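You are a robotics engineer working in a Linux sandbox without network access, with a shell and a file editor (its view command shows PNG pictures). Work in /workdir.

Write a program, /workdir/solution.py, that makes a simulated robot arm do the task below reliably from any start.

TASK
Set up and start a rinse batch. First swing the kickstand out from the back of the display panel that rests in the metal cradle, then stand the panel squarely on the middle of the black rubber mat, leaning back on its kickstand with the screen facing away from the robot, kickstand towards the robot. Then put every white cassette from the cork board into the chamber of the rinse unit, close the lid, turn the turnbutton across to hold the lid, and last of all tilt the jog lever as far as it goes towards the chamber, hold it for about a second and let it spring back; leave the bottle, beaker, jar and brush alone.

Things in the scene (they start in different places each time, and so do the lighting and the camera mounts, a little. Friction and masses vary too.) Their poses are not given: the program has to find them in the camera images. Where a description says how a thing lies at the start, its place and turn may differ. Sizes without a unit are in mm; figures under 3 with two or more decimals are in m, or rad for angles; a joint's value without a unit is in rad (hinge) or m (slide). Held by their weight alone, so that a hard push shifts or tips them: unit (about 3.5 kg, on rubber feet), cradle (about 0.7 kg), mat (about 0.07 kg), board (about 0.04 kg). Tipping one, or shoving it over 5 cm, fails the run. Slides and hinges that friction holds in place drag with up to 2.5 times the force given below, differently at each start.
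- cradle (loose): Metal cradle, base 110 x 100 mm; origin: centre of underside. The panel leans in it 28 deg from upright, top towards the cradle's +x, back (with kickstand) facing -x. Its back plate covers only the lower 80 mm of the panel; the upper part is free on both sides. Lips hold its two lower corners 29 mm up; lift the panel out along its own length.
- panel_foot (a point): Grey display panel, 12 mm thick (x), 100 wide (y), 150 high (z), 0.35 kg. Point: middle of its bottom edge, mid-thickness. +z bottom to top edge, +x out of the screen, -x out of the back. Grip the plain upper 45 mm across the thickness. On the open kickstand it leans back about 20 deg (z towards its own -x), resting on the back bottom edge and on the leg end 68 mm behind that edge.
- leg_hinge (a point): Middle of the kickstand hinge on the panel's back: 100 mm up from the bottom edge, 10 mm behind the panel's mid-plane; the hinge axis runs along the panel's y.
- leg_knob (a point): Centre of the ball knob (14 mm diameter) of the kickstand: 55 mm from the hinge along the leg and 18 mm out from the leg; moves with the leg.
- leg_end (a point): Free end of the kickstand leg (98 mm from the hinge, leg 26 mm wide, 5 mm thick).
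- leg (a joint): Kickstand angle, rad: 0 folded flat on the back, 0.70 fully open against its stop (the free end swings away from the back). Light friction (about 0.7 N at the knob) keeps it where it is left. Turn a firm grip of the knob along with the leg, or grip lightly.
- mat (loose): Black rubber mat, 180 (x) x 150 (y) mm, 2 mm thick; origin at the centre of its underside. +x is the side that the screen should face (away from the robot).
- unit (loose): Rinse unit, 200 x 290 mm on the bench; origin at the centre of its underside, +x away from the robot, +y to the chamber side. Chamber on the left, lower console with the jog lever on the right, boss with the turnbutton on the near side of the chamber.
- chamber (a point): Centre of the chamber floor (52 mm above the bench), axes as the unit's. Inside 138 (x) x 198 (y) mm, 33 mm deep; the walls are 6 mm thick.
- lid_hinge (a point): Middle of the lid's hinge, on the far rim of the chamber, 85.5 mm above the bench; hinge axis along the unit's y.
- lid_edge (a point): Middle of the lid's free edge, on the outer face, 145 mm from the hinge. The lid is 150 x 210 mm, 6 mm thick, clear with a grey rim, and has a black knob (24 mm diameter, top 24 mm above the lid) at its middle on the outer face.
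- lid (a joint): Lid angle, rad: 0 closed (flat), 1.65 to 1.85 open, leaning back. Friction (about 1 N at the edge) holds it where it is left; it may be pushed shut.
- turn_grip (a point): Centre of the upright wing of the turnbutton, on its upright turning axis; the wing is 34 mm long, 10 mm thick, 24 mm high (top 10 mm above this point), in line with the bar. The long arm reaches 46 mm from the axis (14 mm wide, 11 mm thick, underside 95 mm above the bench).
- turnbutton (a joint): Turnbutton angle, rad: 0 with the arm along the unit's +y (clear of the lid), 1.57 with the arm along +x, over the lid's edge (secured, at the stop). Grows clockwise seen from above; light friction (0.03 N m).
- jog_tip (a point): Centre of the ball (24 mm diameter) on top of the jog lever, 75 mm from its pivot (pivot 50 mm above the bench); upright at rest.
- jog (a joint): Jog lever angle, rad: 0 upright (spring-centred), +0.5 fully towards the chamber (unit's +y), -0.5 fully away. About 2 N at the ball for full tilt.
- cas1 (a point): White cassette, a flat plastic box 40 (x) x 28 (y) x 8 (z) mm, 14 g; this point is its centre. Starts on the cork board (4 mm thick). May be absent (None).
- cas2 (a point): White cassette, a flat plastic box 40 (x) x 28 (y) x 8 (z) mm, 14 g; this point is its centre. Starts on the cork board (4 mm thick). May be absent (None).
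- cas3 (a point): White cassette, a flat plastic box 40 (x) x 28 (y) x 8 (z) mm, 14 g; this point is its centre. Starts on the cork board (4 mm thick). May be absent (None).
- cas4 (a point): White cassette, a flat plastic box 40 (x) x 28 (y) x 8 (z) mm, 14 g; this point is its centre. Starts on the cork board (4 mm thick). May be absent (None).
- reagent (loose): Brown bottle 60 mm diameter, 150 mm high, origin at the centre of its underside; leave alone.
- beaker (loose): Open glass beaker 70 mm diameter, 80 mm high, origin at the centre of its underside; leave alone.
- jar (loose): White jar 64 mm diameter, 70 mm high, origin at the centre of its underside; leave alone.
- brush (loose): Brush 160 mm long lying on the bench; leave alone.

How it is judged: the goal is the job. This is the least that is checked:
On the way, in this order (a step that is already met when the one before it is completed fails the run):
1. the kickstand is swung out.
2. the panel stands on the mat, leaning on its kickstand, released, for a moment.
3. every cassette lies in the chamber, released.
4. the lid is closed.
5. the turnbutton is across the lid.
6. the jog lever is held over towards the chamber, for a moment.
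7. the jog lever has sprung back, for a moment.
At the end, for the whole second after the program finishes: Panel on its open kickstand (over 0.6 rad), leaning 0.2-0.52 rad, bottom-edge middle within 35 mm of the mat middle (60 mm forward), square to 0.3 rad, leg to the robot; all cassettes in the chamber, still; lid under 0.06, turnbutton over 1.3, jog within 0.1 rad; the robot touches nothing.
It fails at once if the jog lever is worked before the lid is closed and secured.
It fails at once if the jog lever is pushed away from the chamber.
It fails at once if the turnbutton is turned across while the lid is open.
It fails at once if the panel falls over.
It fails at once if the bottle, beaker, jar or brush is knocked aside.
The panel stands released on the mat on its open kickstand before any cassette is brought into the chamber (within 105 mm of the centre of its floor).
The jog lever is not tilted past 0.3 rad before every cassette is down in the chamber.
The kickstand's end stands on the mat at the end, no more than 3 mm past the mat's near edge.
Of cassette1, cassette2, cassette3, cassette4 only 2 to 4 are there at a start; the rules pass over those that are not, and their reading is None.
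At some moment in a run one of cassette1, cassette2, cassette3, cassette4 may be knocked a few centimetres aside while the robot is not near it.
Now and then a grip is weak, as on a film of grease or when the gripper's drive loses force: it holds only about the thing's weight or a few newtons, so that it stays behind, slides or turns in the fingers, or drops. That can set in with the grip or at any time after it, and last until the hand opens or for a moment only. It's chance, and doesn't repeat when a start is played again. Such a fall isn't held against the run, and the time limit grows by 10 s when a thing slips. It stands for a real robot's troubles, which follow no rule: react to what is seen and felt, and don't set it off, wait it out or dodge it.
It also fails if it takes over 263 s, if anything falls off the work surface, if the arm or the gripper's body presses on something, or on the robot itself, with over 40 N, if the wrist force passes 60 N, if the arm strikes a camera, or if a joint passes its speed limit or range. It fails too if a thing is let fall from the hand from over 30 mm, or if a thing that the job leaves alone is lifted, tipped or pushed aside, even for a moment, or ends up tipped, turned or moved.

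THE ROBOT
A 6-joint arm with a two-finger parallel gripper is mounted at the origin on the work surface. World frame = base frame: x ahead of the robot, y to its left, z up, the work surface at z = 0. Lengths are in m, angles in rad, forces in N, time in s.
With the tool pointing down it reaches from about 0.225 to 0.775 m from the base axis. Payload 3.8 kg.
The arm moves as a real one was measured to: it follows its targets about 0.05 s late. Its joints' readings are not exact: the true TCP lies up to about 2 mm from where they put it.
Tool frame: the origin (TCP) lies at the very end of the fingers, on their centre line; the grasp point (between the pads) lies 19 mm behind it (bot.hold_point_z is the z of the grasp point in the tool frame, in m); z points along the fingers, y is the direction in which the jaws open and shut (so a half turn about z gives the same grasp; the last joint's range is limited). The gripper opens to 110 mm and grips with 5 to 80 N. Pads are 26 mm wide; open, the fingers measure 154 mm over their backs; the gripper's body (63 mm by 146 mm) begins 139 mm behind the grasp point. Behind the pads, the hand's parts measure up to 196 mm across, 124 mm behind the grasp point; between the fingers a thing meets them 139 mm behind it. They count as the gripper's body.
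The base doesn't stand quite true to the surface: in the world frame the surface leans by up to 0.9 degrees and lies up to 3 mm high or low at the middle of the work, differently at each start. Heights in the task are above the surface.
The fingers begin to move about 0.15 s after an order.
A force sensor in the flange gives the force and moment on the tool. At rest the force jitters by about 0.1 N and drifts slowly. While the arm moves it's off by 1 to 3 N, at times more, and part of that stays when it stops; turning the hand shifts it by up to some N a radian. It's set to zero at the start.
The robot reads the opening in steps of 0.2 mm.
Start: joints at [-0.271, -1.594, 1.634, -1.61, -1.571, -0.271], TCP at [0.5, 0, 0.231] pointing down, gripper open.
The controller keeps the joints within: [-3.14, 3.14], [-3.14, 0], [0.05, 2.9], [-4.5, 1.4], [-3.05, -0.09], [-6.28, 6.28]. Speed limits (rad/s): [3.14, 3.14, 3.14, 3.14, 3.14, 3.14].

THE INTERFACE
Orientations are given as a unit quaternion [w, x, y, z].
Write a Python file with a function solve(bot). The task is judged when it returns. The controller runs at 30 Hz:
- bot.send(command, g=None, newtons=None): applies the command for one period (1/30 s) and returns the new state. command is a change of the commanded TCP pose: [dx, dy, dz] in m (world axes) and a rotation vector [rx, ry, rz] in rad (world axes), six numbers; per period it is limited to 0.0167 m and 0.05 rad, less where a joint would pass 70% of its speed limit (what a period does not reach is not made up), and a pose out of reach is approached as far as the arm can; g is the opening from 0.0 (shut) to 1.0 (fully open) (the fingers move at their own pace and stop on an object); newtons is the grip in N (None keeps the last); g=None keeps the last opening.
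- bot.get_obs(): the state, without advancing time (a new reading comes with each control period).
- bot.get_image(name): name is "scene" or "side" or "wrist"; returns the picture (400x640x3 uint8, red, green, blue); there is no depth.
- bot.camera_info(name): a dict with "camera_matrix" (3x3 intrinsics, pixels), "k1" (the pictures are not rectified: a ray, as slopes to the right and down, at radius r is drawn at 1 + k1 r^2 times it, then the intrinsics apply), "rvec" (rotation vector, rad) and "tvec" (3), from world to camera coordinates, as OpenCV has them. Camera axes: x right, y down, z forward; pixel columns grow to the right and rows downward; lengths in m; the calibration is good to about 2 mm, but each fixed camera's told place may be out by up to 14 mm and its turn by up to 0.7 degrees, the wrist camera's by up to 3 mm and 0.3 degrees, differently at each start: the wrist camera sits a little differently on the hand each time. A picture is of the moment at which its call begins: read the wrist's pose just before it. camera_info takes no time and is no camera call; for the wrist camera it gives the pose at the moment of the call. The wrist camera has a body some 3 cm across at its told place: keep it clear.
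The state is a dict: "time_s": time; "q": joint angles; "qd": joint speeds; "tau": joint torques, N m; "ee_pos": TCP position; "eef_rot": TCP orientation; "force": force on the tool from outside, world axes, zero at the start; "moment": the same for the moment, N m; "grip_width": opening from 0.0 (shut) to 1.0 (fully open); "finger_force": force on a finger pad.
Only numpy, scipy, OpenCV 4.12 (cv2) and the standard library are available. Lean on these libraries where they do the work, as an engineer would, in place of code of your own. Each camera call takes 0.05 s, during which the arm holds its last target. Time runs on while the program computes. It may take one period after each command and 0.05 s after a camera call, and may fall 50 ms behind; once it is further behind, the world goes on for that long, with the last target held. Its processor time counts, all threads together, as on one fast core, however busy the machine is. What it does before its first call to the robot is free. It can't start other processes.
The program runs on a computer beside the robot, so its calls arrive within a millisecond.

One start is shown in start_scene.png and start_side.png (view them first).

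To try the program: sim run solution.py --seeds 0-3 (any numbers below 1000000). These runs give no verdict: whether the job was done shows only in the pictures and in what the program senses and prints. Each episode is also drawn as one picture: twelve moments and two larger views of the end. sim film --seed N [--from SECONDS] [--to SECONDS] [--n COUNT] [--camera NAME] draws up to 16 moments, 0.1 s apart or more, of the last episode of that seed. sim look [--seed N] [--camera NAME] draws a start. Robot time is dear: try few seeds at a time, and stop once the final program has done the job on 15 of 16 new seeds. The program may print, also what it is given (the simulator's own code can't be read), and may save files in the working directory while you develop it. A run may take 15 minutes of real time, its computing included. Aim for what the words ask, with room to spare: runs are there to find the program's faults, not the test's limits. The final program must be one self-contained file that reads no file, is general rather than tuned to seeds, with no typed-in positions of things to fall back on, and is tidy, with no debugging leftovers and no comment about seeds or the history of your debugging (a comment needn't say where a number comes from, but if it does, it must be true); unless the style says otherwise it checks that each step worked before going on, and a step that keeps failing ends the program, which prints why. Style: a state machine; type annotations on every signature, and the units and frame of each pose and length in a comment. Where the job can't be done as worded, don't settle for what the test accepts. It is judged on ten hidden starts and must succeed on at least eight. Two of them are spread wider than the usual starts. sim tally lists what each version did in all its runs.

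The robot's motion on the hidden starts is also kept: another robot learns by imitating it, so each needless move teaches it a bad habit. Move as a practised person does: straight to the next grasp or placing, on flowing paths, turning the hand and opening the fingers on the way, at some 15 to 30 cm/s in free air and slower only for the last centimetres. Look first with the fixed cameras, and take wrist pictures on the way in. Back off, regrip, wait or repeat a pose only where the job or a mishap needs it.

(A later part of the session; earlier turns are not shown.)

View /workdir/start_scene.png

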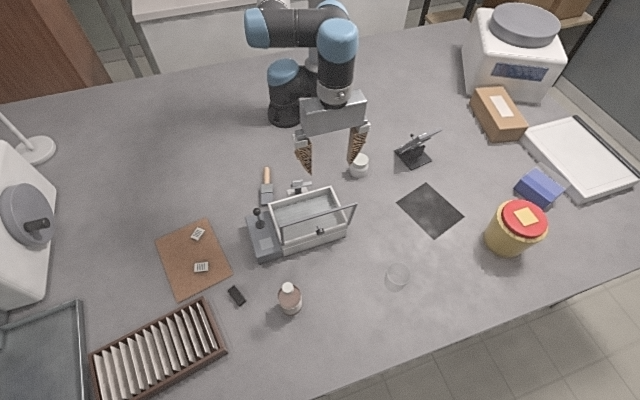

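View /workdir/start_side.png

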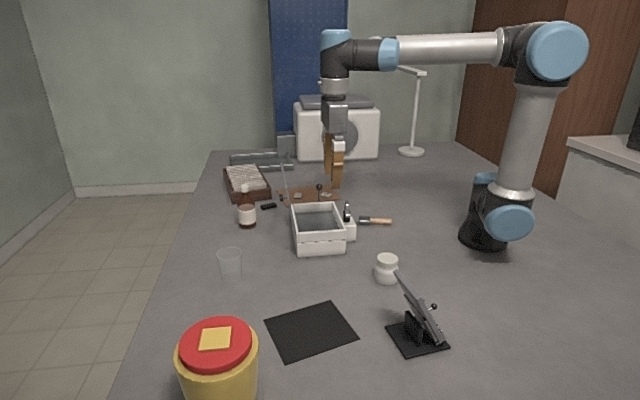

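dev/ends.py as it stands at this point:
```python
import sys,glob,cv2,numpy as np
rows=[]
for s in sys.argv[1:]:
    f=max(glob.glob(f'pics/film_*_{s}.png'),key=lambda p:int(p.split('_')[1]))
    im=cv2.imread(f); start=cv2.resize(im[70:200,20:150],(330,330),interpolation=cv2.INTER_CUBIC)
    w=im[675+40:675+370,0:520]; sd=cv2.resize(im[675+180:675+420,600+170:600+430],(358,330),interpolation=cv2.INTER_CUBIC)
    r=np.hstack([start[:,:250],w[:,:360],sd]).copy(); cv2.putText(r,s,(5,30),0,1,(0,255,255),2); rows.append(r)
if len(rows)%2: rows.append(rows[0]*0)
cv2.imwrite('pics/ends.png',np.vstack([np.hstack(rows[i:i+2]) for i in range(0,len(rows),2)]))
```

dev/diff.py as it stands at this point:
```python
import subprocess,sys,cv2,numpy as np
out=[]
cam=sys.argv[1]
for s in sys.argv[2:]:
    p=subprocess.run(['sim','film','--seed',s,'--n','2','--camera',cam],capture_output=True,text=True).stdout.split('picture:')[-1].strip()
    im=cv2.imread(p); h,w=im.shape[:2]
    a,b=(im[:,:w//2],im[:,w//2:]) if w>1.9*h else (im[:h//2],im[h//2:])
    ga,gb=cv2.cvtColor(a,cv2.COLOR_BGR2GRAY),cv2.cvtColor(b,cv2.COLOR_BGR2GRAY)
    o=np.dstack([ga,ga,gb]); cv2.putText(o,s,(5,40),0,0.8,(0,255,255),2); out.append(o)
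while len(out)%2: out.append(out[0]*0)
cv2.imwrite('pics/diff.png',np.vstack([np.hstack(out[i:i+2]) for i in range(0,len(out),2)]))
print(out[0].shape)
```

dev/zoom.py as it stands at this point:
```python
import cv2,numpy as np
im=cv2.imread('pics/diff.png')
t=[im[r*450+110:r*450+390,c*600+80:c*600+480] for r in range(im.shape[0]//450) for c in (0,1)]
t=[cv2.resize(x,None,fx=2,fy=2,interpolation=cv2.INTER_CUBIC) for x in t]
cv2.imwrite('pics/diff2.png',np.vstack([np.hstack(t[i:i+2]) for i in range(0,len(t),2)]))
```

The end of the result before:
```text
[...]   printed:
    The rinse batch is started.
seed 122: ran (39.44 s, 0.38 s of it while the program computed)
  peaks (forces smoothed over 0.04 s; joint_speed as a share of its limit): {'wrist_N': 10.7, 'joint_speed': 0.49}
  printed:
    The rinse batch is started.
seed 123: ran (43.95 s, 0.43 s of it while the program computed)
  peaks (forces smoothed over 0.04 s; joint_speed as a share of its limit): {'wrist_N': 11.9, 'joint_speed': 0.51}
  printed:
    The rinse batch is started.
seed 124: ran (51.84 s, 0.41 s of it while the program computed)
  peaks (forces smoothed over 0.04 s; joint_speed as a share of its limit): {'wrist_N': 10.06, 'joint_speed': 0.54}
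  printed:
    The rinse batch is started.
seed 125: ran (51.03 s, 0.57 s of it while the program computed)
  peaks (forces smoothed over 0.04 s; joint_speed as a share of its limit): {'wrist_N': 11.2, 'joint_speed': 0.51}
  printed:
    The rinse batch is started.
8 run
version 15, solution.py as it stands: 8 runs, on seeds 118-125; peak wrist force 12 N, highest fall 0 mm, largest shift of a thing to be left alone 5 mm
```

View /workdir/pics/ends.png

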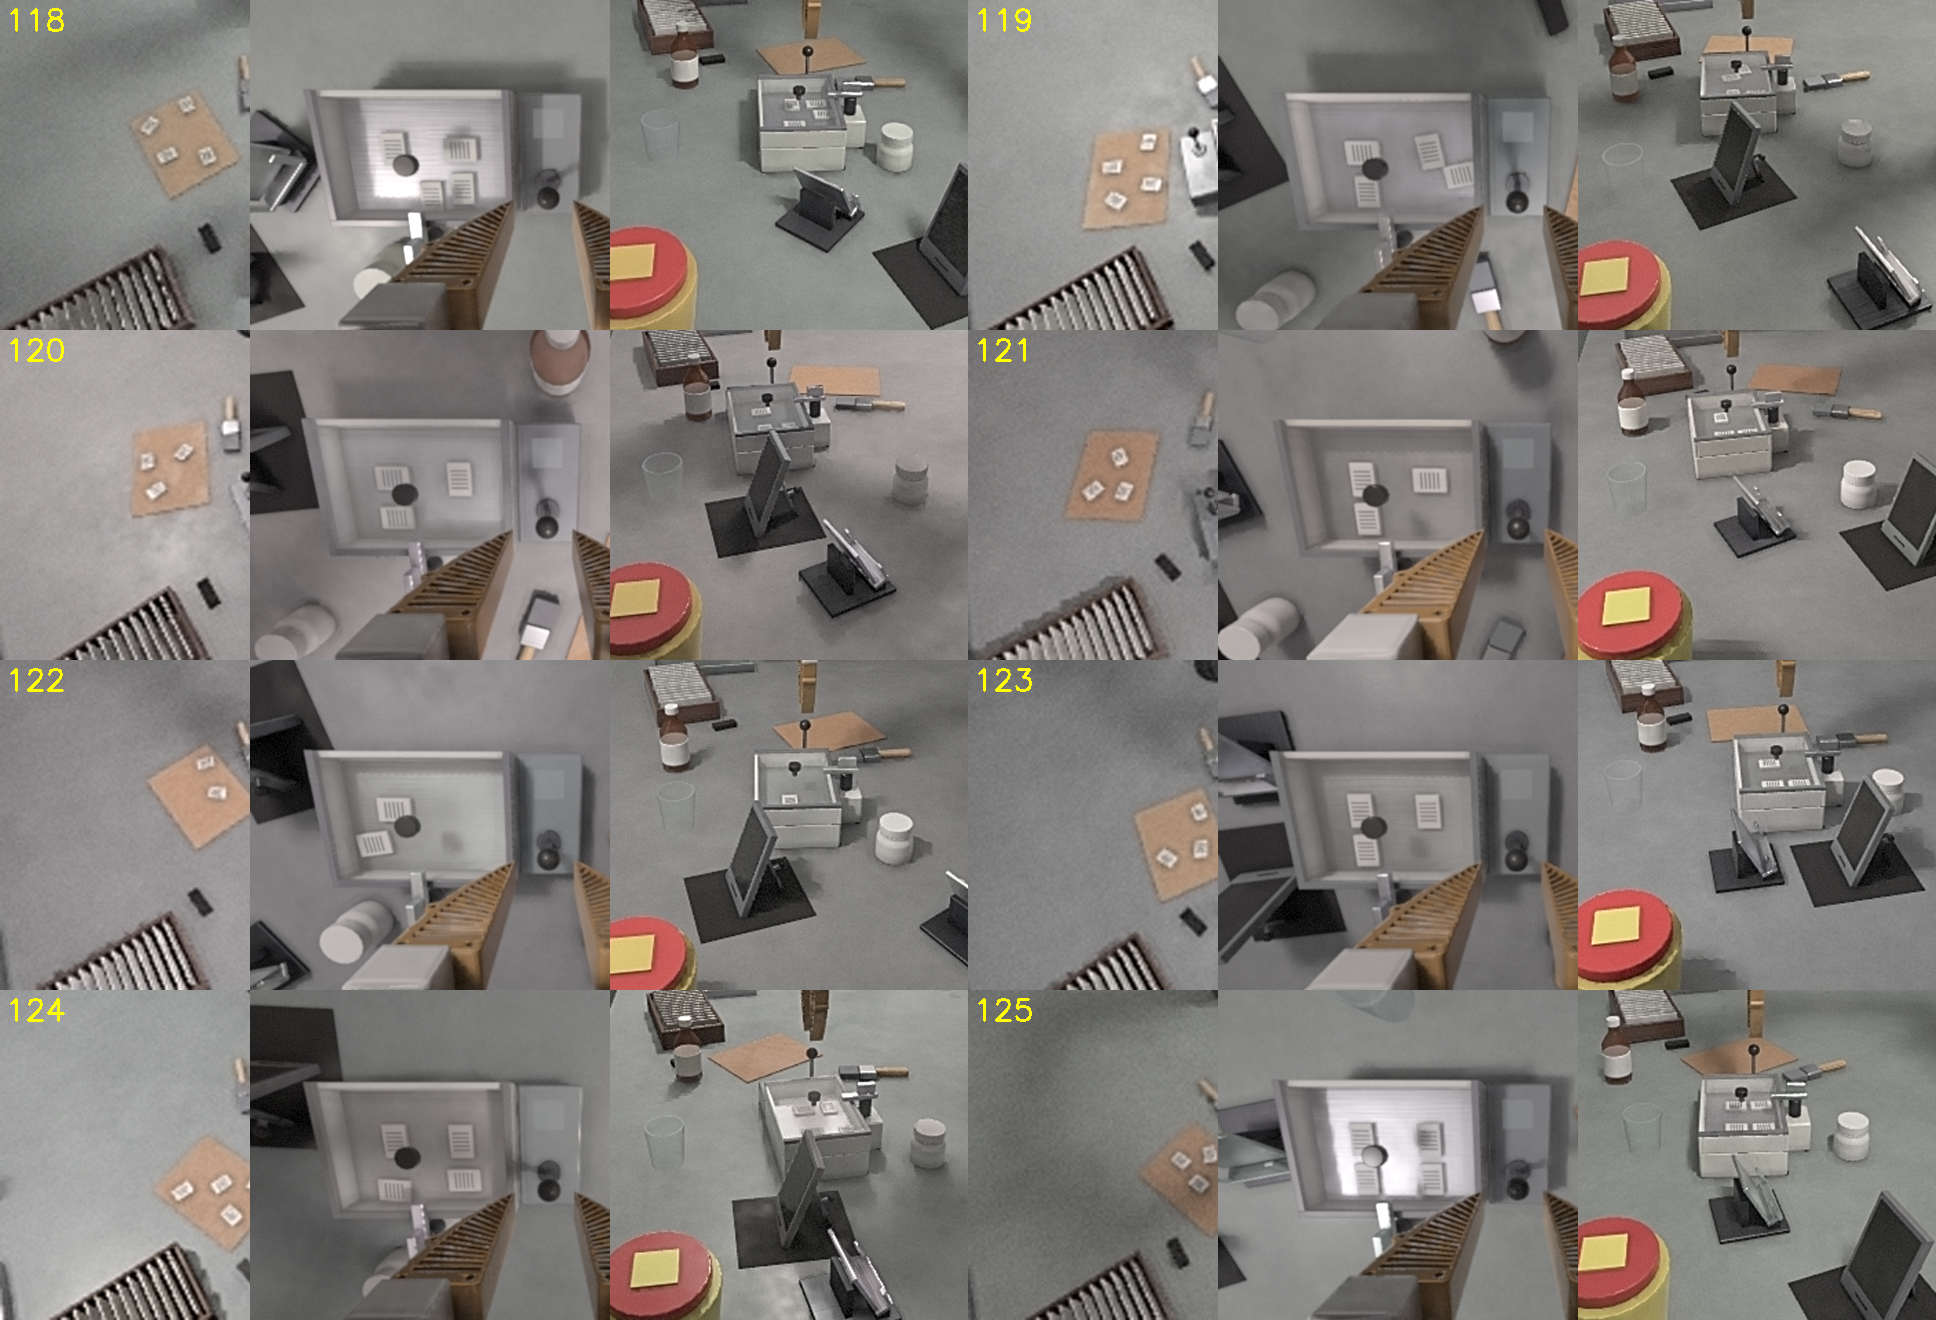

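```bash
cd /workdir && sim run solution.py --seeds 126-133 | grep -v drawn; sim tally solution.py | tail -1; python3 dev/ends.py 126 127 128 129 130 131 132 133
```

View /workdir/pics/ends.png

```text
seed 126: ran (39.13 s, 0.59 s of it while the program computed)
  peaks (forces smoothed over 0.04 s; joint_speed as a share of its limit): {'wrist_N': 13.14, 'joint_speed': 0.47}
  printed:
    The rinse batch is started.
seed 127: ran (45.72 s, 0.53 s of it while the program computed)
  peaks (forces smoothed over 0.04 s; joint_speed as a share of its limit): {'wrist_N': 12.57, 'joint_speed': 0.48}
  printed:
    The rinse batch is started.
seed 128: ran (38.8 s, 0.5 s of it while the program computed)
  peaks (forces smoothed over 0.04 s; joint_speed as a share of its limit): {'wrist_N': 14.59, 'joint_speed': 0.5}
  printed:
    The rinse batch is started.
seed 129: ran (39.58 s, 0.54 s of it while the program computed)
  peaks (forces smoothed over 0.04 s; joint_speed as a share of its limit): {'wrist_N': 12.9, 'joint_speed': 0.46}
  printed:
    The rinse batch is started.
seed 130: ran (40.25 s, 0.25 s of it while the program computed)
  peaks (forces smoothed over 0.04 s; joint_speed as a share of its limit): {'wrist_N': 9.86, 'joint_speed': 0.49}
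  printed:
    The rinse batch is started.
seed 131: ran (45.64 s, 0.46 s of it while the program computed)
  peaks (forces smoothed over 0.04 s; joint_speed as a share of its limit): {'wrist_N': 11.85, 'joint_speed': 0.51}
  printed:
    The rinse batch is started.
seed 132: ran (51.38 s, 0.61 s of it while the program computed)
  peaks (forces smoothed over 0.04 s; joint_speed as a share of its limit): {'wrist_N': 10.93, 'joint_speed': 0.56}
  printed:
    The rinse batch is started.
seed 133: ran (38.82 s, 0.35 s of it while the program computed)
  peaks (forces smoothed over 0.04 s; joint_speed as a share of its limit): {'wrist_N': 12.07, 'joint_speed': 0.48}
  printed:
    The rinse batch is started.
8 run
version 15, solution.py as it stands: 16 runs, on seeds 118-133; peak wrist force 15 N, highest fall 0 mm, largest shift of a thing to be left alone 5 mm
```

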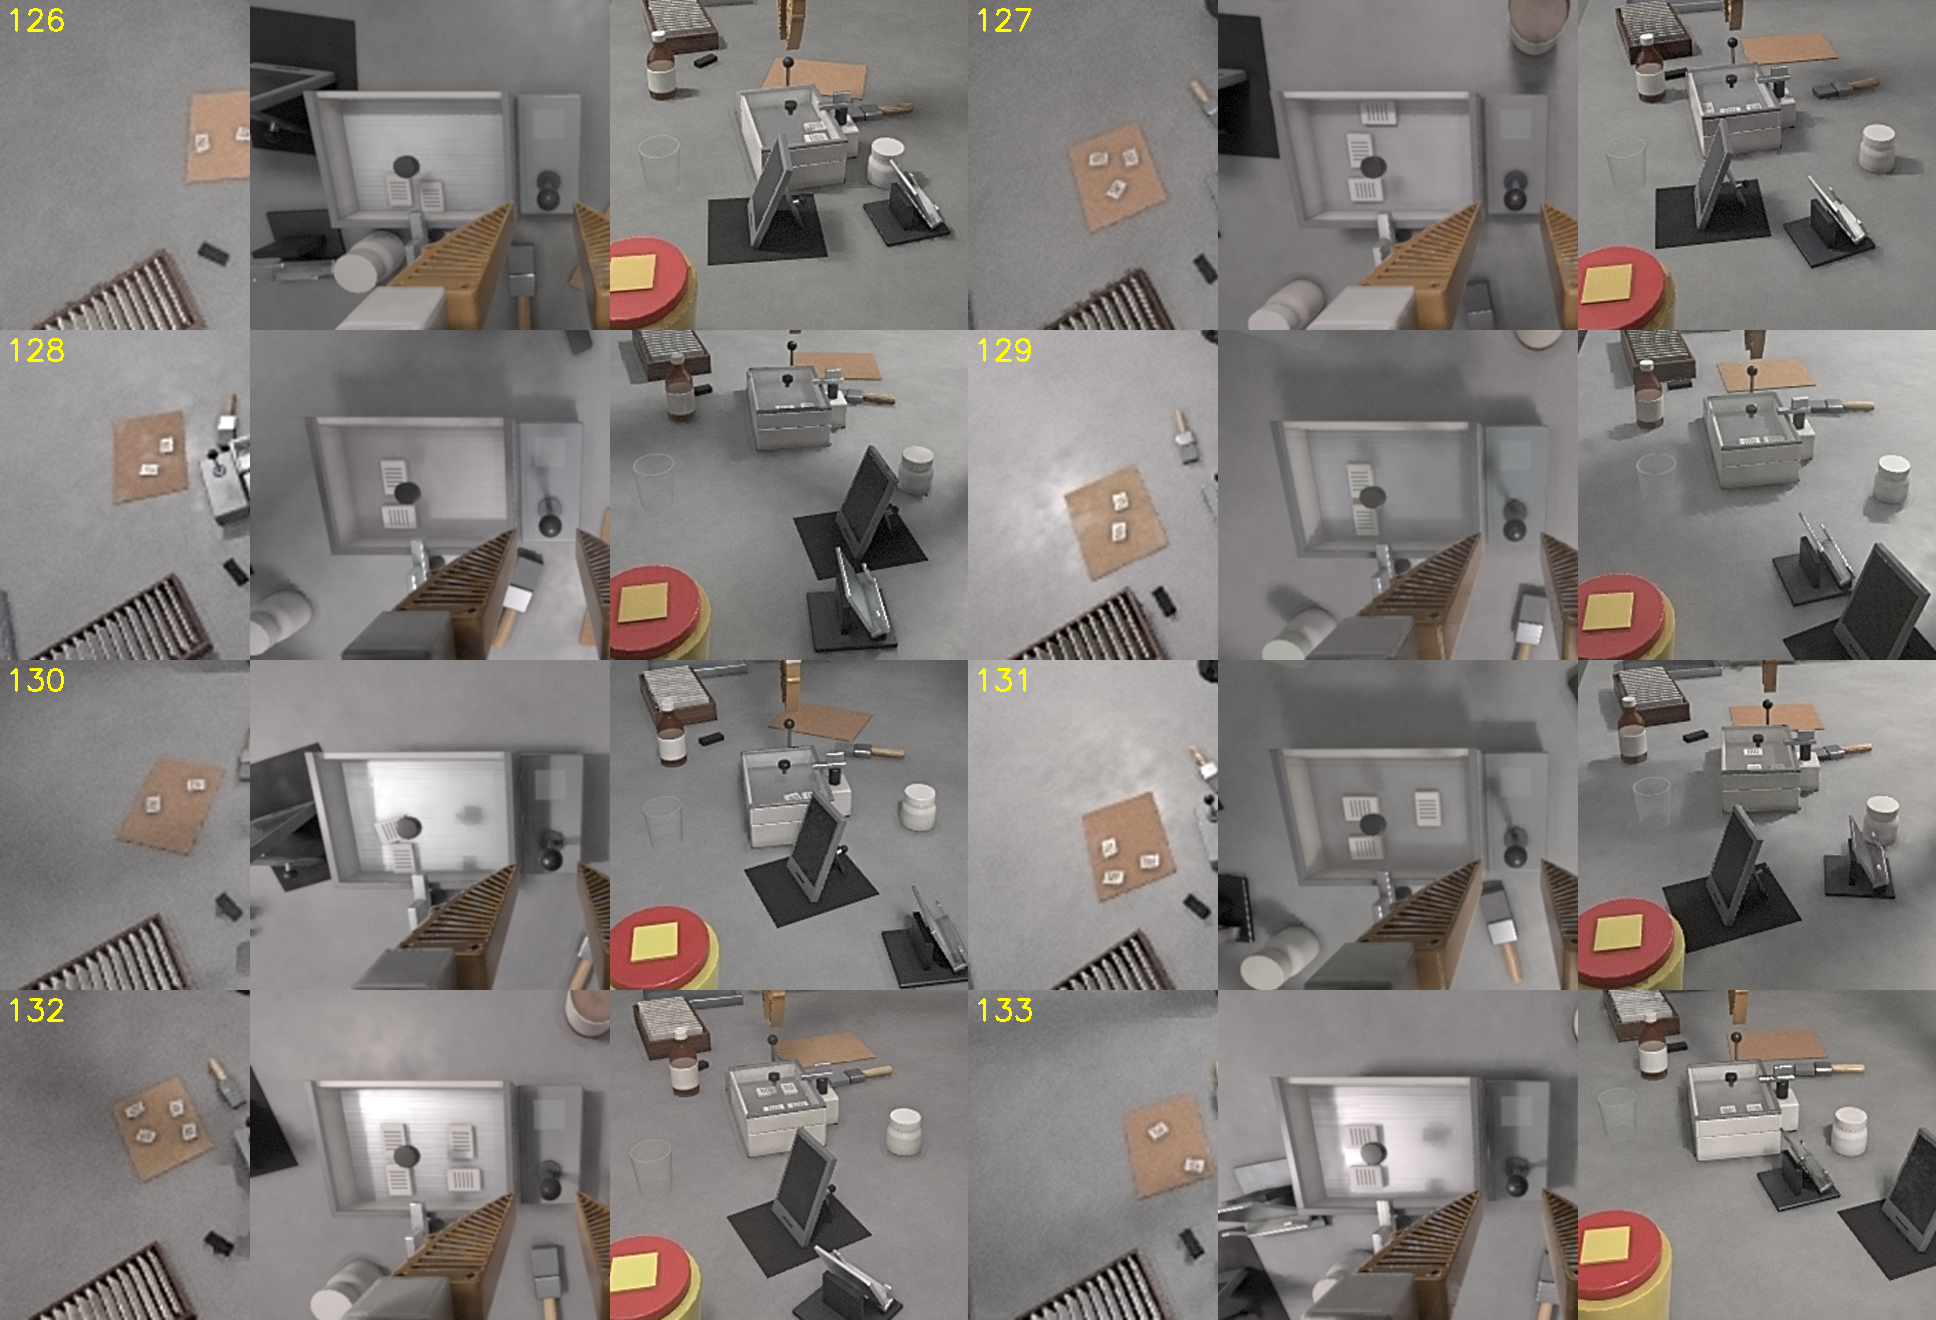

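```bash
cd /workdir && python3 dev/diff.py scene $(seq 118 133) && python3 - <<'E'
import cv2,numpy as np
im=cv2.imread('pics/diff.png')
t=[]
for i in range(16):
    x=cv2.resize(im[i//2*450+120:i//2*450+390,i%2*600+90:i%2*600+480],None,fx=1.6,fy=1.6,interpolation=cv2.INTER_CUBIC)
    cv2.putText(x,str(118+i),(5,25),0,.8,(0,255,255),2);t.append(x)
t+=[t[0]*0]*2
cv2.imwrite('pics/diff2.png',np.vstack([np.hstack(t[i:i+3]) for i in range(0,9,3)]))
cv2.imwrite('pics/diff3.png',np.vstack([np.hstack(t[i:i+3]) for i in range(9,18,3)]))
E
awk 'length>120' solution.py; grep -n -i -E "seed|debug|open\(|DBG" solution.py; sim tally solution.py | tail -3
```

View /workdir/pics/diff2.png

View /workdir/pics/diff3.png

```text
(450, 600, 3)
version 13, solution.py: 10 runs, on seeds 100-109; peak wrist force 14 N, highest fall 0 mm, largest shift of a thing to be left alone 8 mm
version 14, solution.py: 9 runs, on seeds 109-117; peak wrist force 12 N, highest fall 18 mm, largest shift of a thing to be left alone 4 mm
version 15, solution.py as it stands: 16 runs, on seeds 118-133; peak wrist force 15 N, highest fall 0 mm, largest shift of a thing to be left alone 5 mm
```

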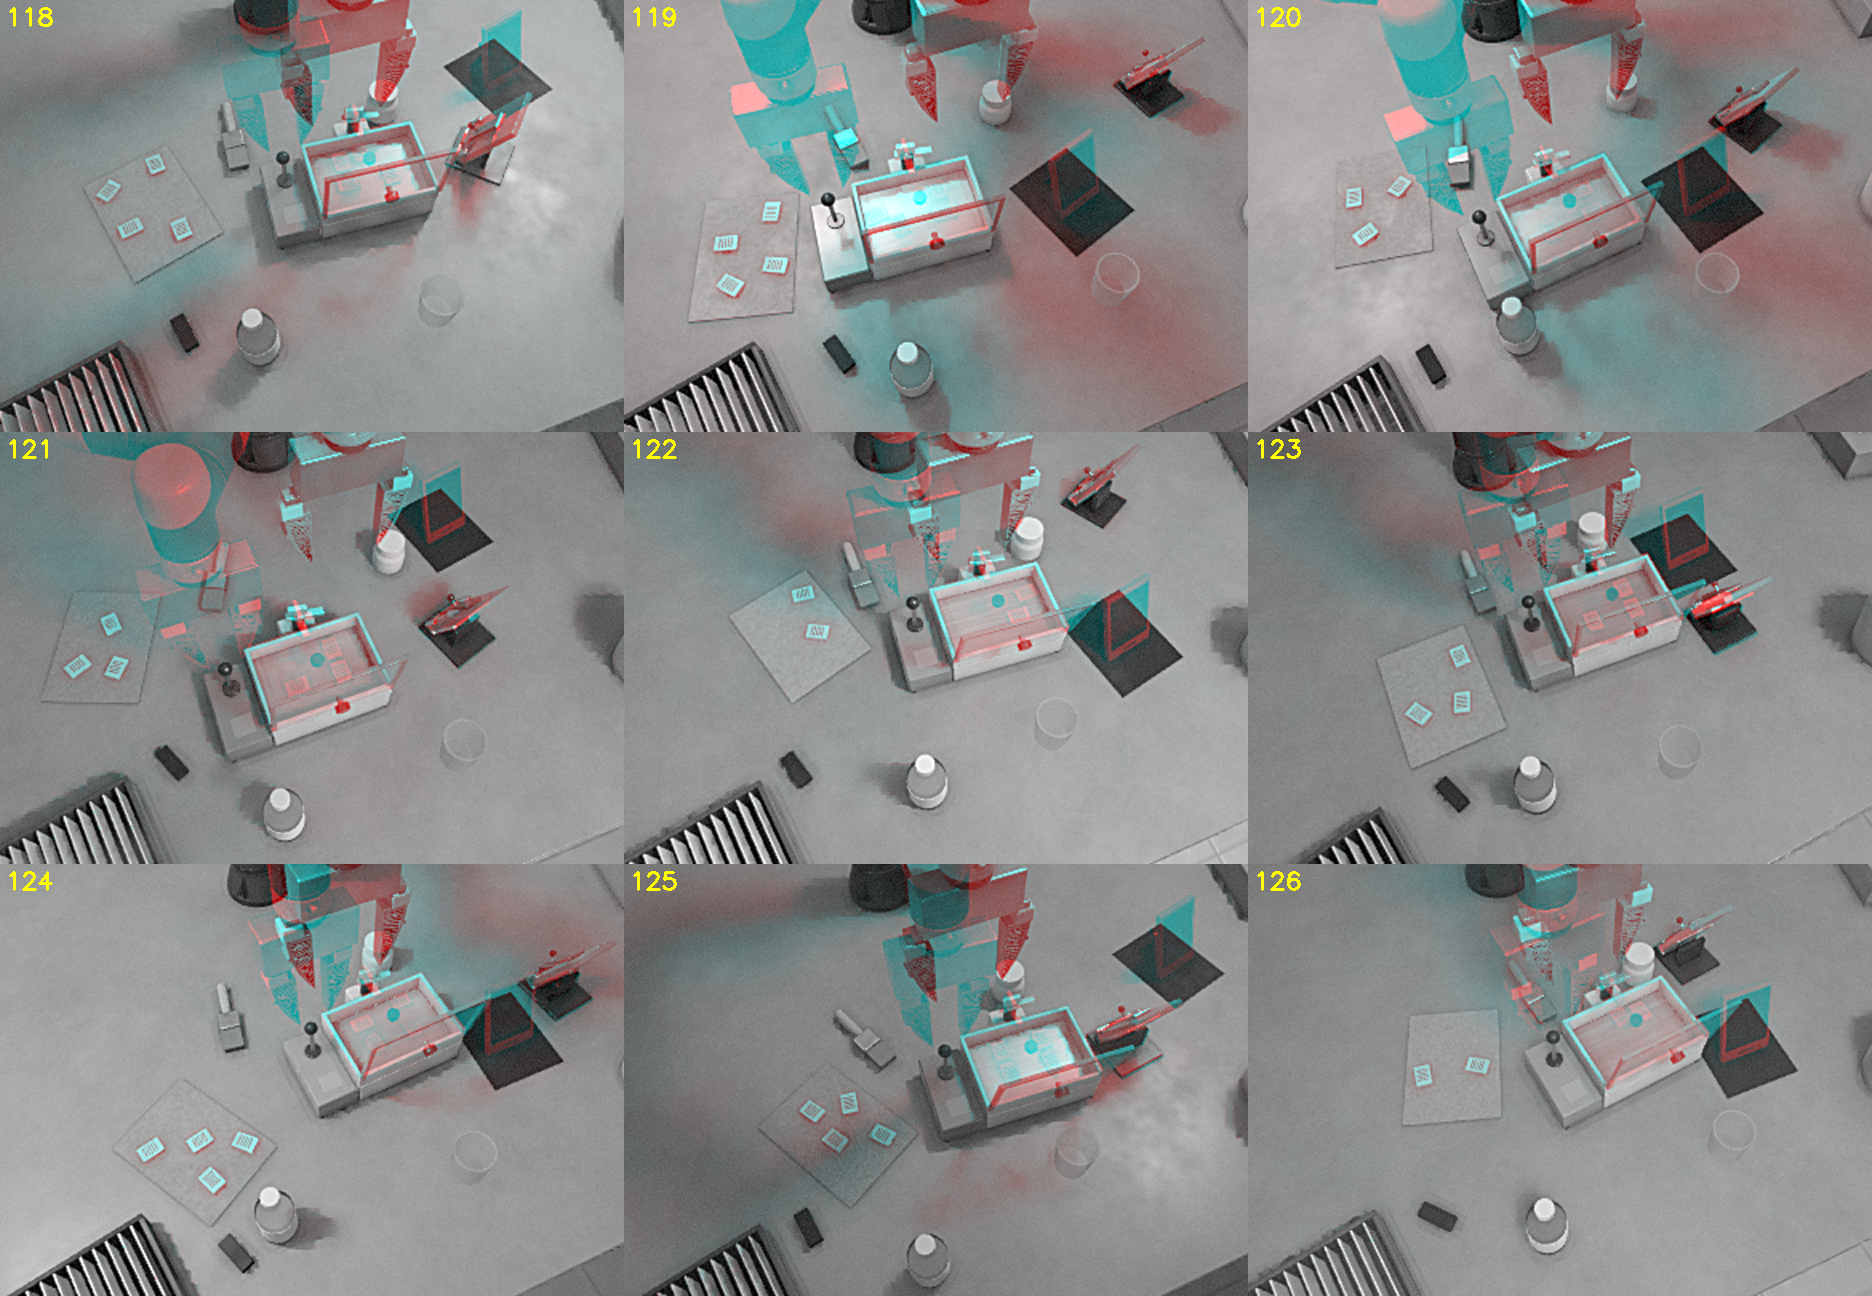

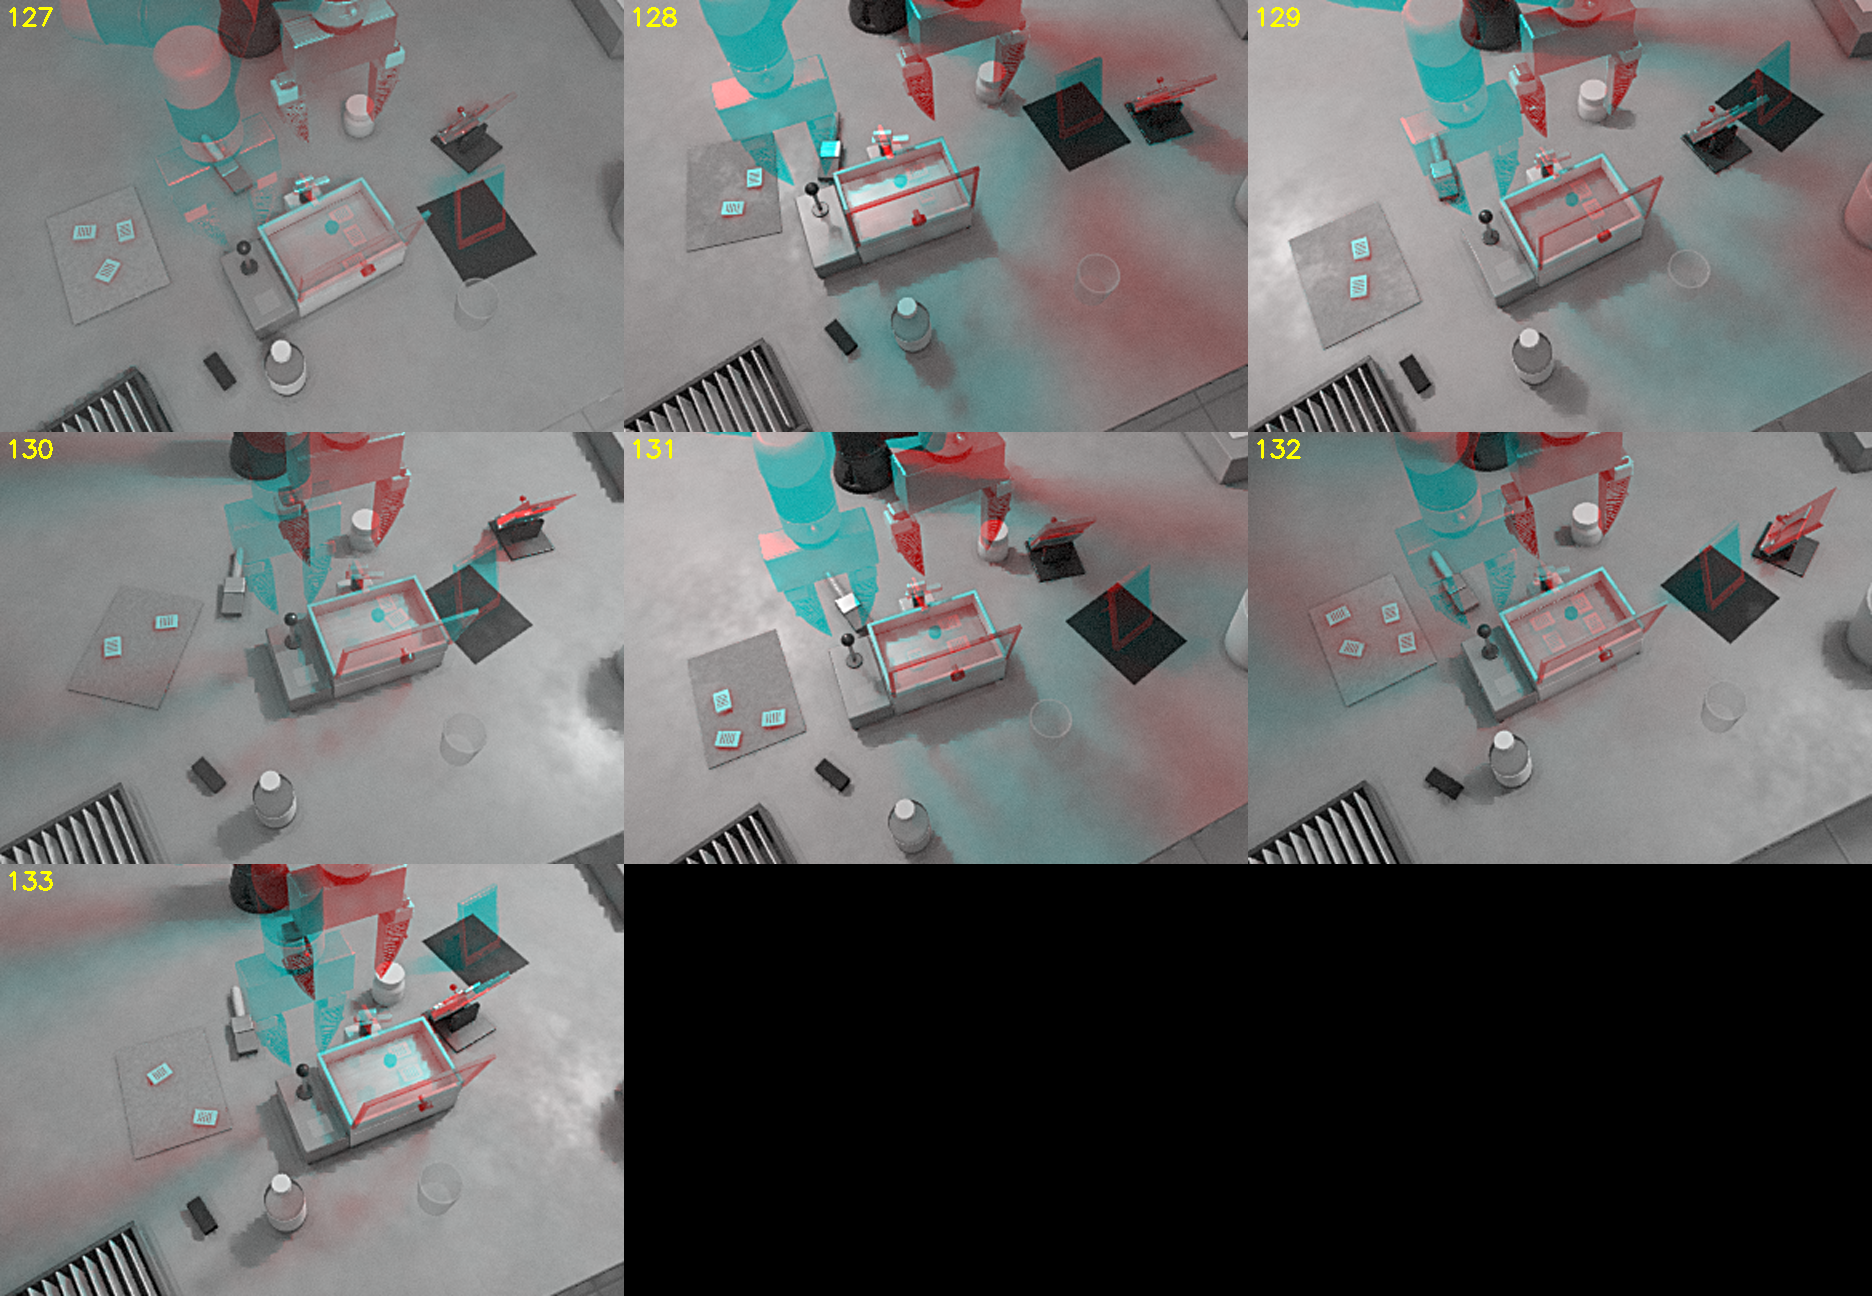

